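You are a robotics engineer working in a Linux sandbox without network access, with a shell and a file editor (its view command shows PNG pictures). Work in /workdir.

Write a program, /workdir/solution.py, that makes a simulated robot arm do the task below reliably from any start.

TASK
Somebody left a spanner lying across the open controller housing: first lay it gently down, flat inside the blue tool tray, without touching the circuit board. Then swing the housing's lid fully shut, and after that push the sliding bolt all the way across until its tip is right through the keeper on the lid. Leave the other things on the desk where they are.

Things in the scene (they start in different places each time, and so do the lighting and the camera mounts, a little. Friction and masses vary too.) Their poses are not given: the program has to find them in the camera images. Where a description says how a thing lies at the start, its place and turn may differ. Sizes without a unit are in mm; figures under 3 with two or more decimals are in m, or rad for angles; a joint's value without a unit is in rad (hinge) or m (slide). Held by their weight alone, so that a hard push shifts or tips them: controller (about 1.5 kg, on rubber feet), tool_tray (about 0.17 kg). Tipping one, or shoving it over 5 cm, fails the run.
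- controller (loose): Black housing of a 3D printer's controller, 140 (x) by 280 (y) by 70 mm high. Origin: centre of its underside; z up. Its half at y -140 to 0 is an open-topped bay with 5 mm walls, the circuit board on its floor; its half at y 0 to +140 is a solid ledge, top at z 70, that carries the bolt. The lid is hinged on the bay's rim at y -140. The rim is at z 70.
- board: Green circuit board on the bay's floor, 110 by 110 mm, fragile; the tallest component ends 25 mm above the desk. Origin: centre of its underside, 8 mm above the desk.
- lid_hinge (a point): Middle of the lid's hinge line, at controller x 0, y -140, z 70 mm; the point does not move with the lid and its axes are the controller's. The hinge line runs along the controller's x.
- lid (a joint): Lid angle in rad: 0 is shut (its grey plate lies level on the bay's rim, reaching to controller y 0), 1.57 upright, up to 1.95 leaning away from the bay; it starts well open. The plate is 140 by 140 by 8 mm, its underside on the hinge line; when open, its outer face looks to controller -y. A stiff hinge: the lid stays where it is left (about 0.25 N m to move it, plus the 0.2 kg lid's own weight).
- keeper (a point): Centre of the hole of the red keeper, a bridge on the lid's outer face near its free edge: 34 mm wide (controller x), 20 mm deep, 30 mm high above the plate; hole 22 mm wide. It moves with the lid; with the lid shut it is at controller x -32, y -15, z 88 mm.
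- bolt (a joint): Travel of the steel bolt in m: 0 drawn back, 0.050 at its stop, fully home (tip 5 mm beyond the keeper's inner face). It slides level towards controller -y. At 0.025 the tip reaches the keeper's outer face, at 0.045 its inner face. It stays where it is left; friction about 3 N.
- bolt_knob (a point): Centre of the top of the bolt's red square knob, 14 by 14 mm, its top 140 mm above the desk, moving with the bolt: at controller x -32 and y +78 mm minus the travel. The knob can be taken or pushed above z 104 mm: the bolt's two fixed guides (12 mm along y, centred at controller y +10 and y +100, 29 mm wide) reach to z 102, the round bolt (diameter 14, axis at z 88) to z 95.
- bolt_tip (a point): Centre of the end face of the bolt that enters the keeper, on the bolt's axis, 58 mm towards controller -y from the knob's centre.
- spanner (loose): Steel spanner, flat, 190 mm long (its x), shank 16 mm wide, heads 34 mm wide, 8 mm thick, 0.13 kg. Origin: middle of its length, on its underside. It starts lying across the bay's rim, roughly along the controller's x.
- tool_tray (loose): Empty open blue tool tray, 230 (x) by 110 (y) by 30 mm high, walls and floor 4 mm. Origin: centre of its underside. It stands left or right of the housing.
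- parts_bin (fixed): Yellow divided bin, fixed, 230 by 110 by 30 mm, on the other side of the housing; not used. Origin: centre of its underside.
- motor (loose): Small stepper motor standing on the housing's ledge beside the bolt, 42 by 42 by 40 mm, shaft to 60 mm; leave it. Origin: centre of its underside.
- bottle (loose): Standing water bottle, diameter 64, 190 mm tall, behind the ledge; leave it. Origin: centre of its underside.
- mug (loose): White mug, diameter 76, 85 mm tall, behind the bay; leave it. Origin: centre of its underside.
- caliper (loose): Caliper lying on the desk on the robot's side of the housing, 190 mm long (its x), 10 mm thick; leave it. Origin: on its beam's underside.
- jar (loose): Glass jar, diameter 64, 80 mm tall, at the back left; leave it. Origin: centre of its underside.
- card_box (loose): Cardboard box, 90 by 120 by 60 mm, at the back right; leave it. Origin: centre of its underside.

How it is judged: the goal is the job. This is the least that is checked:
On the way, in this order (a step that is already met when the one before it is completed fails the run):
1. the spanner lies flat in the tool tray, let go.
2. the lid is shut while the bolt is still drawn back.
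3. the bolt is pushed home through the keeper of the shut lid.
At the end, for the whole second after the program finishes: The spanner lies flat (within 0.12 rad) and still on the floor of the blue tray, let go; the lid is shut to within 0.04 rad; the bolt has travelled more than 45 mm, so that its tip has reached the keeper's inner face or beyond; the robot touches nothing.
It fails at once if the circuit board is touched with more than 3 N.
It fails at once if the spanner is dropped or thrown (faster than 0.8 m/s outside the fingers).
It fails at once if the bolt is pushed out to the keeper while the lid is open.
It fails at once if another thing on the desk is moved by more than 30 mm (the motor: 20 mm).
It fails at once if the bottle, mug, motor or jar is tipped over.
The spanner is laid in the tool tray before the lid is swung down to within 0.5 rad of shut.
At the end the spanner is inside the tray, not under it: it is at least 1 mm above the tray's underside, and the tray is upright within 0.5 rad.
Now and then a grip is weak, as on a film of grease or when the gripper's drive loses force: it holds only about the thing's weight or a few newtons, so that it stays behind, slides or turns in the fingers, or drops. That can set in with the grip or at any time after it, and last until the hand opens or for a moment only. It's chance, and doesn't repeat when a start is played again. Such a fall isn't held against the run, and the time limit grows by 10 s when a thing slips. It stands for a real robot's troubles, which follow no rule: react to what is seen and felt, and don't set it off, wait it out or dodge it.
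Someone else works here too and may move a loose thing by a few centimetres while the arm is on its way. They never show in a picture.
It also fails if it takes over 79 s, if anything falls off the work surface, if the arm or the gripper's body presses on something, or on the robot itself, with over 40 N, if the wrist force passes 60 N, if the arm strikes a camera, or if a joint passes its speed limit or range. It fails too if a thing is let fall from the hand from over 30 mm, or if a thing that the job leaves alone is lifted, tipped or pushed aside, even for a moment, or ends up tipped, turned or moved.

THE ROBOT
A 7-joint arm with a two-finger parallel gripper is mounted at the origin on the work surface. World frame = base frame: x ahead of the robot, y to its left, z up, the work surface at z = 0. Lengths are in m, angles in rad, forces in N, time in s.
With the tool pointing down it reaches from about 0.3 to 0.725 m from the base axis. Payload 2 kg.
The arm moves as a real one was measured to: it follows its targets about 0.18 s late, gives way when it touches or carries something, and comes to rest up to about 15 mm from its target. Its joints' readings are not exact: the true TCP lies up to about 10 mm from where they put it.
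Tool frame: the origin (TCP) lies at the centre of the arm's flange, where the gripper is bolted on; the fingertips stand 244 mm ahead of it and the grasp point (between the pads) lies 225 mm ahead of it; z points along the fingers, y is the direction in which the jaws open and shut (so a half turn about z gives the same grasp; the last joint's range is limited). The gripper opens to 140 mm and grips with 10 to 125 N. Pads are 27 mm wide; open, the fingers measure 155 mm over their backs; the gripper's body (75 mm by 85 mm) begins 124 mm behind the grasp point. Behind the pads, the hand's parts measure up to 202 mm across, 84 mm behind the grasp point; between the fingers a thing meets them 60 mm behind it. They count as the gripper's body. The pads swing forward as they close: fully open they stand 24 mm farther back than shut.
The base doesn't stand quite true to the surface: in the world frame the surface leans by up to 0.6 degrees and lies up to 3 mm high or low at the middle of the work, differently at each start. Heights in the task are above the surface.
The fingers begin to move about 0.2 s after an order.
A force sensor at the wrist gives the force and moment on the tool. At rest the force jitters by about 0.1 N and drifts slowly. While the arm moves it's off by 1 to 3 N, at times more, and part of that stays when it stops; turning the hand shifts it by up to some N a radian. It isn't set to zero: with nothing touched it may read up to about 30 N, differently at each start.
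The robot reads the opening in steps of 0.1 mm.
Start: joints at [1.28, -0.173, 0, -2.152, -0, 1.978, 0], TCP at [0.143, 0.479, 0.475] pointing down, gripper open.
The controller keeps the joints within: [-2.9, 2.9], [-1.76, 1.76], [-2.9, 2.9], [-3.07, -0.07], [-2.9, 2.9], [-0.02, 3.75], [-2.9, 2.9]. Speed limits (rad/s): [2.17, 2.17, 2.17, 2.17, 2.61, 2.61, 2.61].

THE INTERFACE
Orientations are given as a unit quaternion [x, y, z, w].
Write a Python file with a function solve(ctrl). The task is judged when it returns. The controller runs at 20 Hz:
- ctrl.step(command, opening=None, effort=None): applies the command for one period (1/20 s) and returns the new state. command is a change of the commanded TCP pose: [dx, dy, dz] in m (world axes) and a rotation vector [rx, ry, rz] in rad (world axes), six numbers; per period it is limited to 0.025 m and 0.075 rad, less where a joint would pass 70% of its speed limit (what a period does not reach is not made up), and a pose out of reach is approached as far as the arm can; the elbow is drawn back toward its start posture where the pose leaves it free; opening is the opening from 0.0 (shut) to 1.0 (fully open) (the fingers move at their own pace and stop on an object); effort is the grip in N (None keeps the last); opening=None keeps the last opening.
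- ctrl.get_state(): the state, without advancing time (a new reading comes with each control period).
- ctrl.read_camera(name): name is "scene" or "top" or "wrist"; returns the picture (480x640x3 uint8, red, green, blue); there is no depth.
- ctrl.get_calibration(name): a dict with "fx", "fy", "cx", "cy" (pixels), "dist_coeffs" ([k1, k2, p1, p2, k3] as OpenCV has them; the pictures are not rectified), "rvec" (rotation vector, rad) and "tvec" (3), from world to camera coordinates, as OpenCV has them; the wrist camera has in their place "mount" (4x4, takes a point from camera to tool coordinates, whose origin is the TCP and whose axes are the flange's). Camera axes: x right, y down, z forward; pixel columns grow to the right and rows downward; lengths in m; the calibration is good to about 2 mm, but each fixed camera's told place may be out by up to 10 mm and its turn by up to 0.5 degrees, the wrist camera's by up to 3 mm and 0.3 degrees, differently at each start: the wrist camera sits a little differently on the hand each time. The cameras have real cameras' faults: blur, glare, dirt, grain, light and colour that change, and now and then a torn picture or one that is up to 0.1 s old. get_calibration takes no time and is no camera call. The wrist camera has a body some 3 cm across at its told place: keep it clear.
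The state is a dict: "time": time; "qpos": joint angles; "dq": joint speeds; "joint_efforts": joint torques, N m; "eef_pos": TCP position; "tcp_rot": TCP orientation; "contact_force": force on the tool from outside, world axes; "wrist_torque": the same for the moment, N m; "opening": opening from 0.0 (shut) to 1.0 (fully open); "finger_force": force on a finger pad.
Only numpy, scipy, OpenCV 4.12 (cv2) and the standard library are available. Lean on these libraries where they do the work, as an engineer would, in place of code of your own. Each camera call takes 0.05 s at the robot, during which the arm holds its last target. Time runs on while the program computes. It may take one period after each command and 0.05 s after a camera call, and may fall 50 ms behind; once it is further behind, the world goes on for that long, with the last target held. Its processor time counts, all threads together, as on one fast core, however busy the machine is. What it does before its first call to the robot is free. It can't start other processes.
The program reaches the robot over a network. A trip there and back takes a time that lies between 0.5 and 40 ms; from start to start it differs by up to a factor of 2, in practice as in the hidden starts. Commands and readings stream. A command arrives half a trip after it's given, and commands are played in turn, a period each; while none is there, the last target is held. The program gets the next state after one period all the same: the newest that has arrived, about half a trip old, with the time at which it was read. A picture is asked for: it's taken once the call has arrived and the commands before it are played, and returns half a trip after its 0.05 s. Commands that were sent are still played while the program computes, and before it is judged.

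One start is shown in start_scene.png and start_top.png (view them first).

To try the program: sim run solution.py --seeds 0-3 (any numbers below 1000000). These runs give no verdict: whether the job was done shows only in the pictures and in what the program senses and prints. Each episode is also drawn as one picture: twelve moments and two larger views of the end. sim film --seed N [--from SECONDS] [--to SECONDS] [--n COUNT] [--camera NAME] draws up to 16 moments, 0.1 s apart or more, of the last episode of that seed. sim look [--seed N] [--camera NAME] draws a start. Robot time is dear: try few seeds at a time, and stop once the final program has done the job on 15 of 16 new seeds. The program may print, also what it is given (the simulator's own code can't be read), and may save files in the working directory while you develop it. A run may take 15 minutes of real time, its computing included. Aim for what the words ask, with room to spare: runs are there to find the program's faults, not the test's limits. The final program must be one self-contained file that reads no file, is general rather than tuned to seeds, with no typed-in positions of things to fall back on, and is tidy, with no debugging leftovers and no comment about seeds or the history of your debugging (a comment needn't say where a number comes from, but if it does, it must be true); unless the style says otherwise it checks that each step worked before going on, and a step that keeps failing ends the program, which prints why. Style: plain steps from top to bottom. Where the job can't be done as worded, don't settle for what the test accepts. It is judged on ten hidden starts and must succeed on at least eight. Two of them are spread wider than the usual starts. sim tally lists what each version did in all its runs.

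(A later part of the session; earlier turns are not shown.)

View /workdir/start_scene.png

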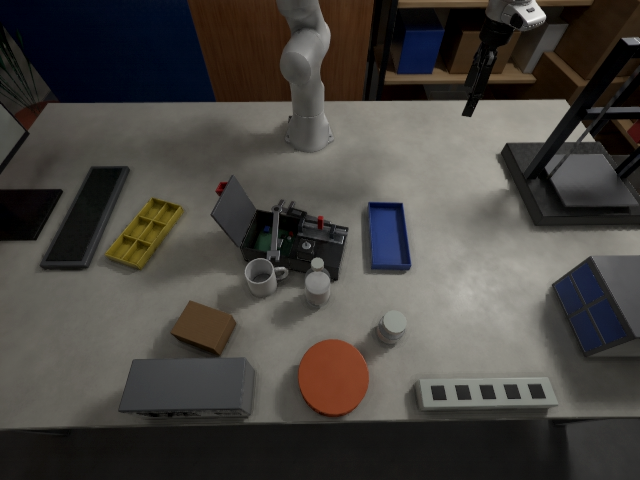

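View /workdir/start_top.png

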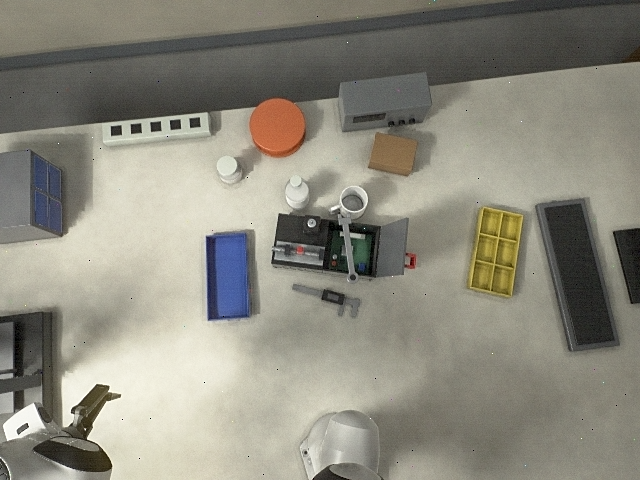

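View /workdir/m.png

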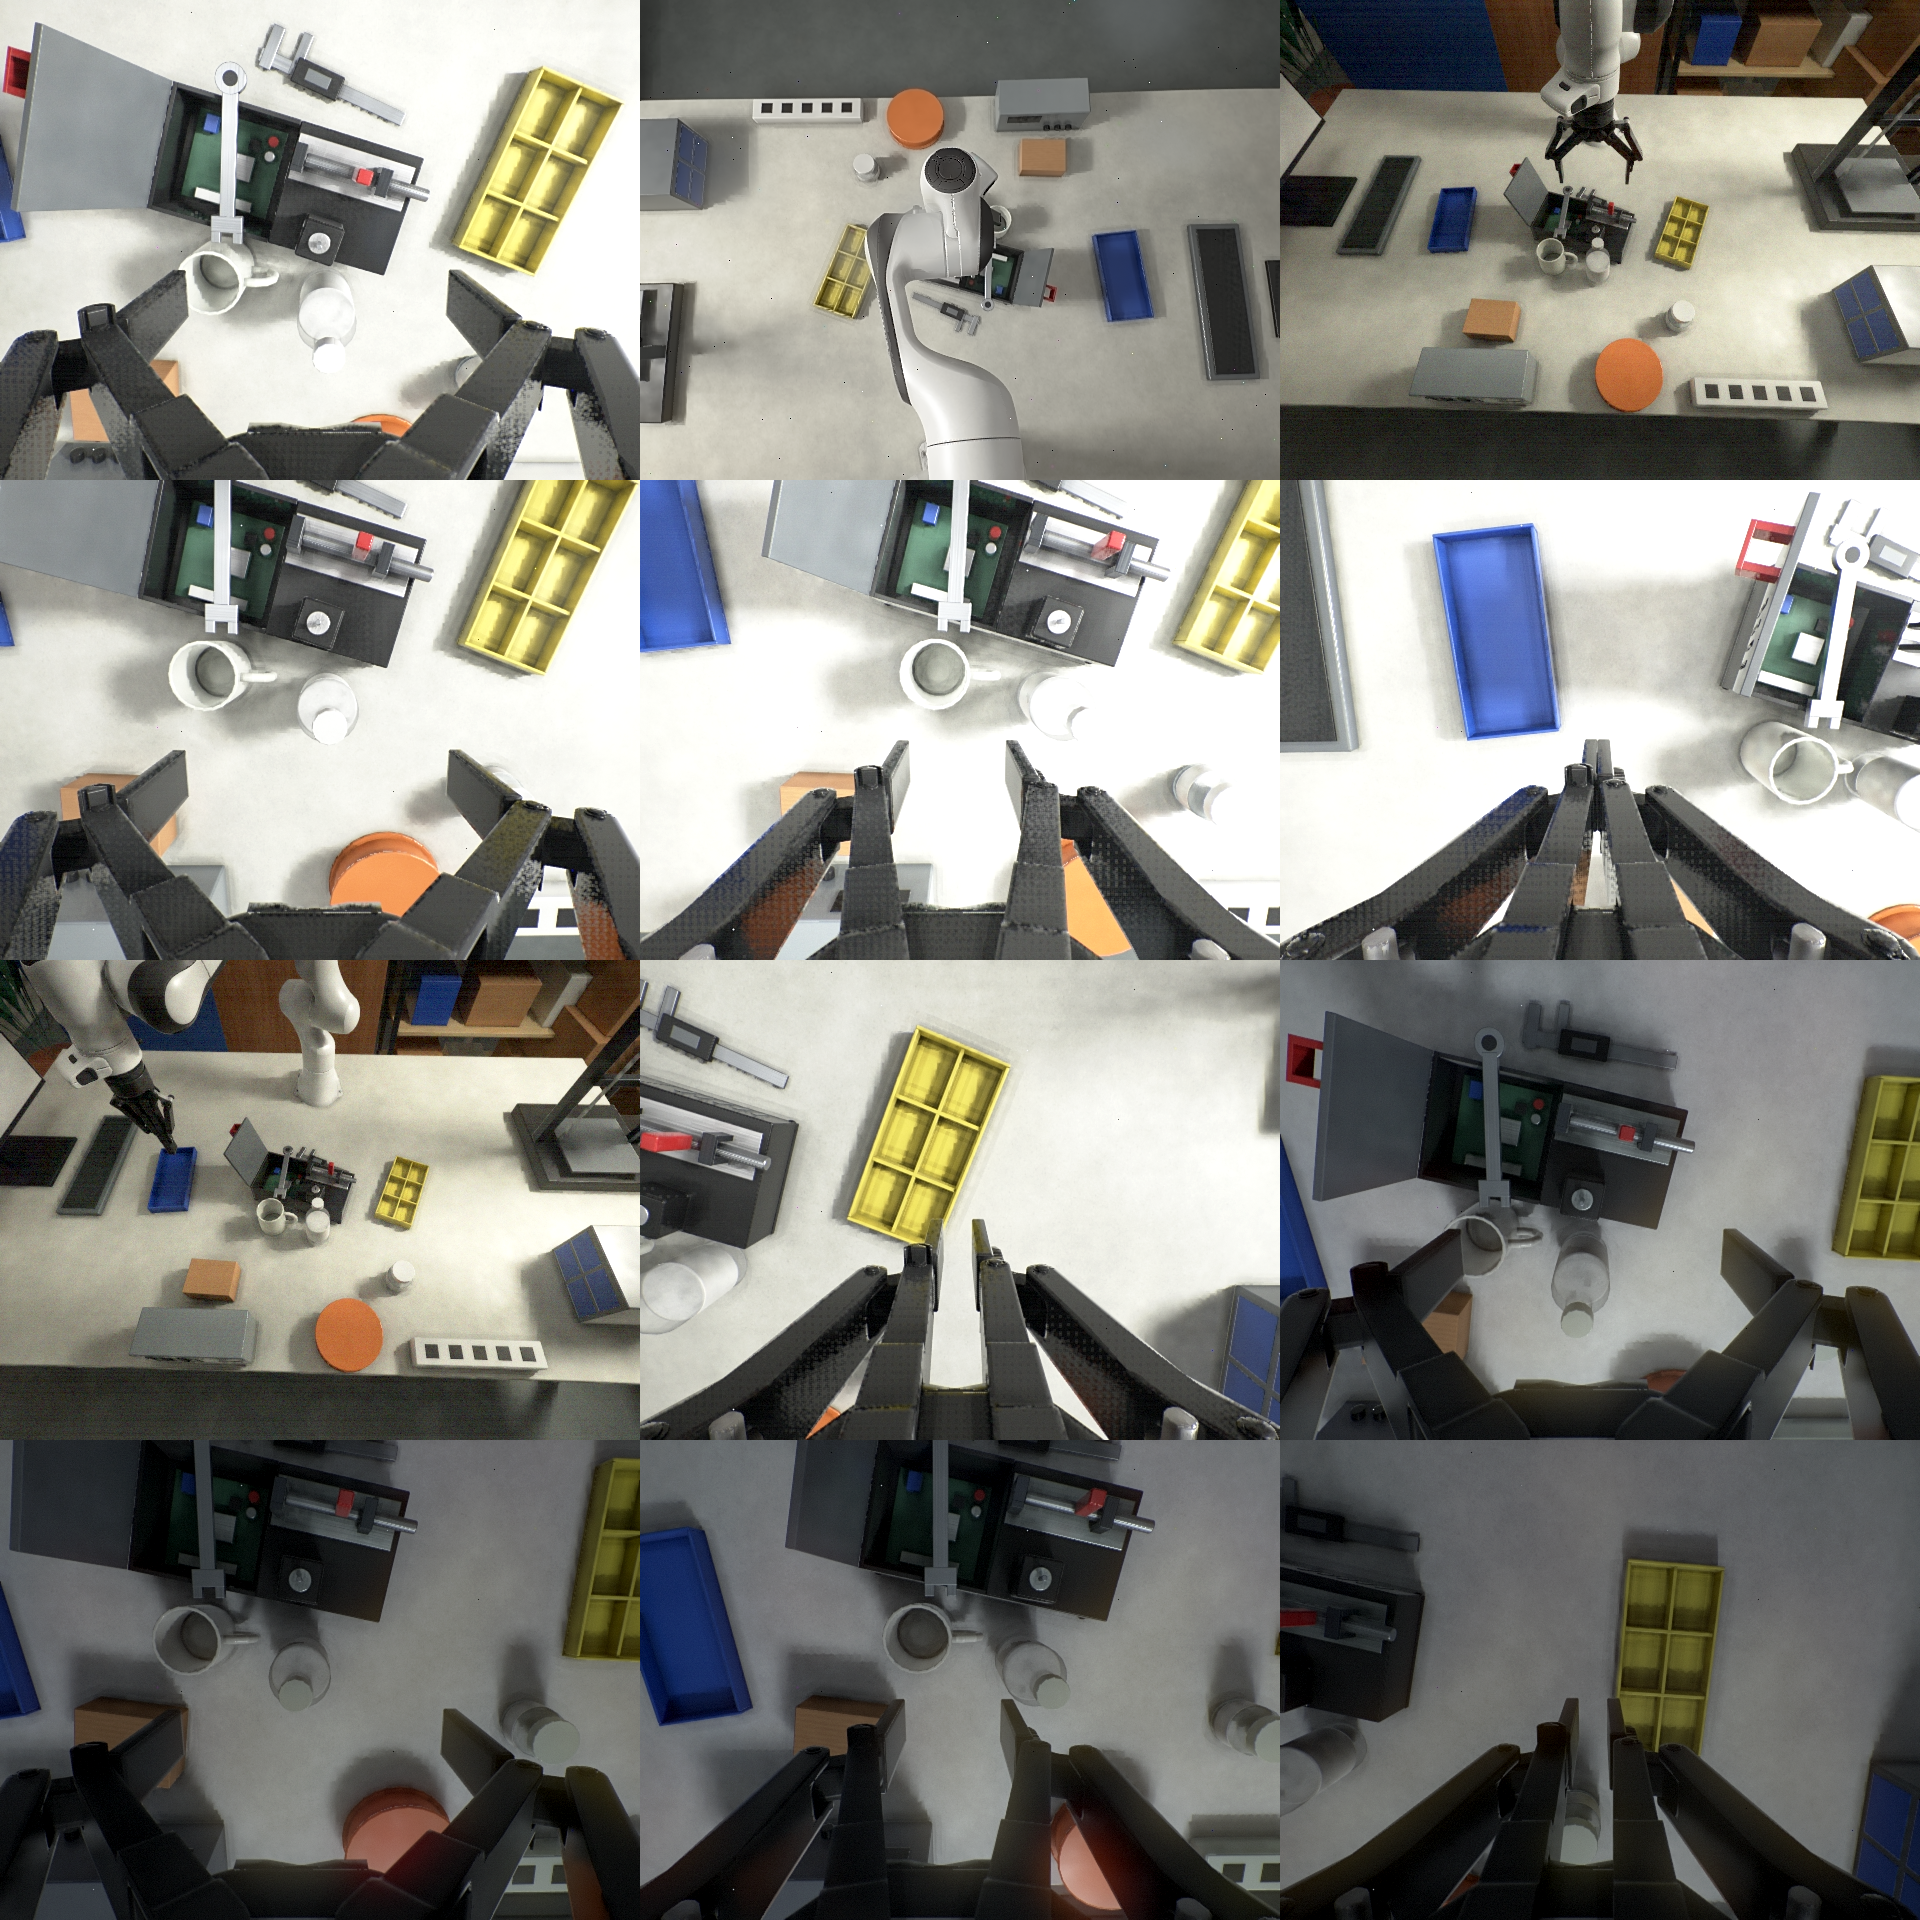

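```bash
cd /workdir; python3 -c "
import cv2,numpy as np
a=cv2.imread('data/a0_2.png')[0:320,0:480]; b=cv2.imread('data/a1_2.png')[0:320,0:480]
b=(255*(b/160.).clip(0,1)**.7).astype('uint8')
cv2.imwrite('m.png',cv2.resize(np.vstack([a,b]),None,fx=3,fy=3,interpolation=cv2.INTER_CUBIC))
a=cv2.imread('data/a0_0.png')[170:350,230:530]; b=cv2.imread('data/a1_0.png')[150:330,250:550]
cv2.imwrite('m2.png',cv2.resize(np.vstack([a,b]),None,fx=4,fy=4,interpolation=cv2.INTER_CUBIC))
"
```

View /workdir/m.png

View /workdir/m2.png

View /workdir/pics/film_3_0.png

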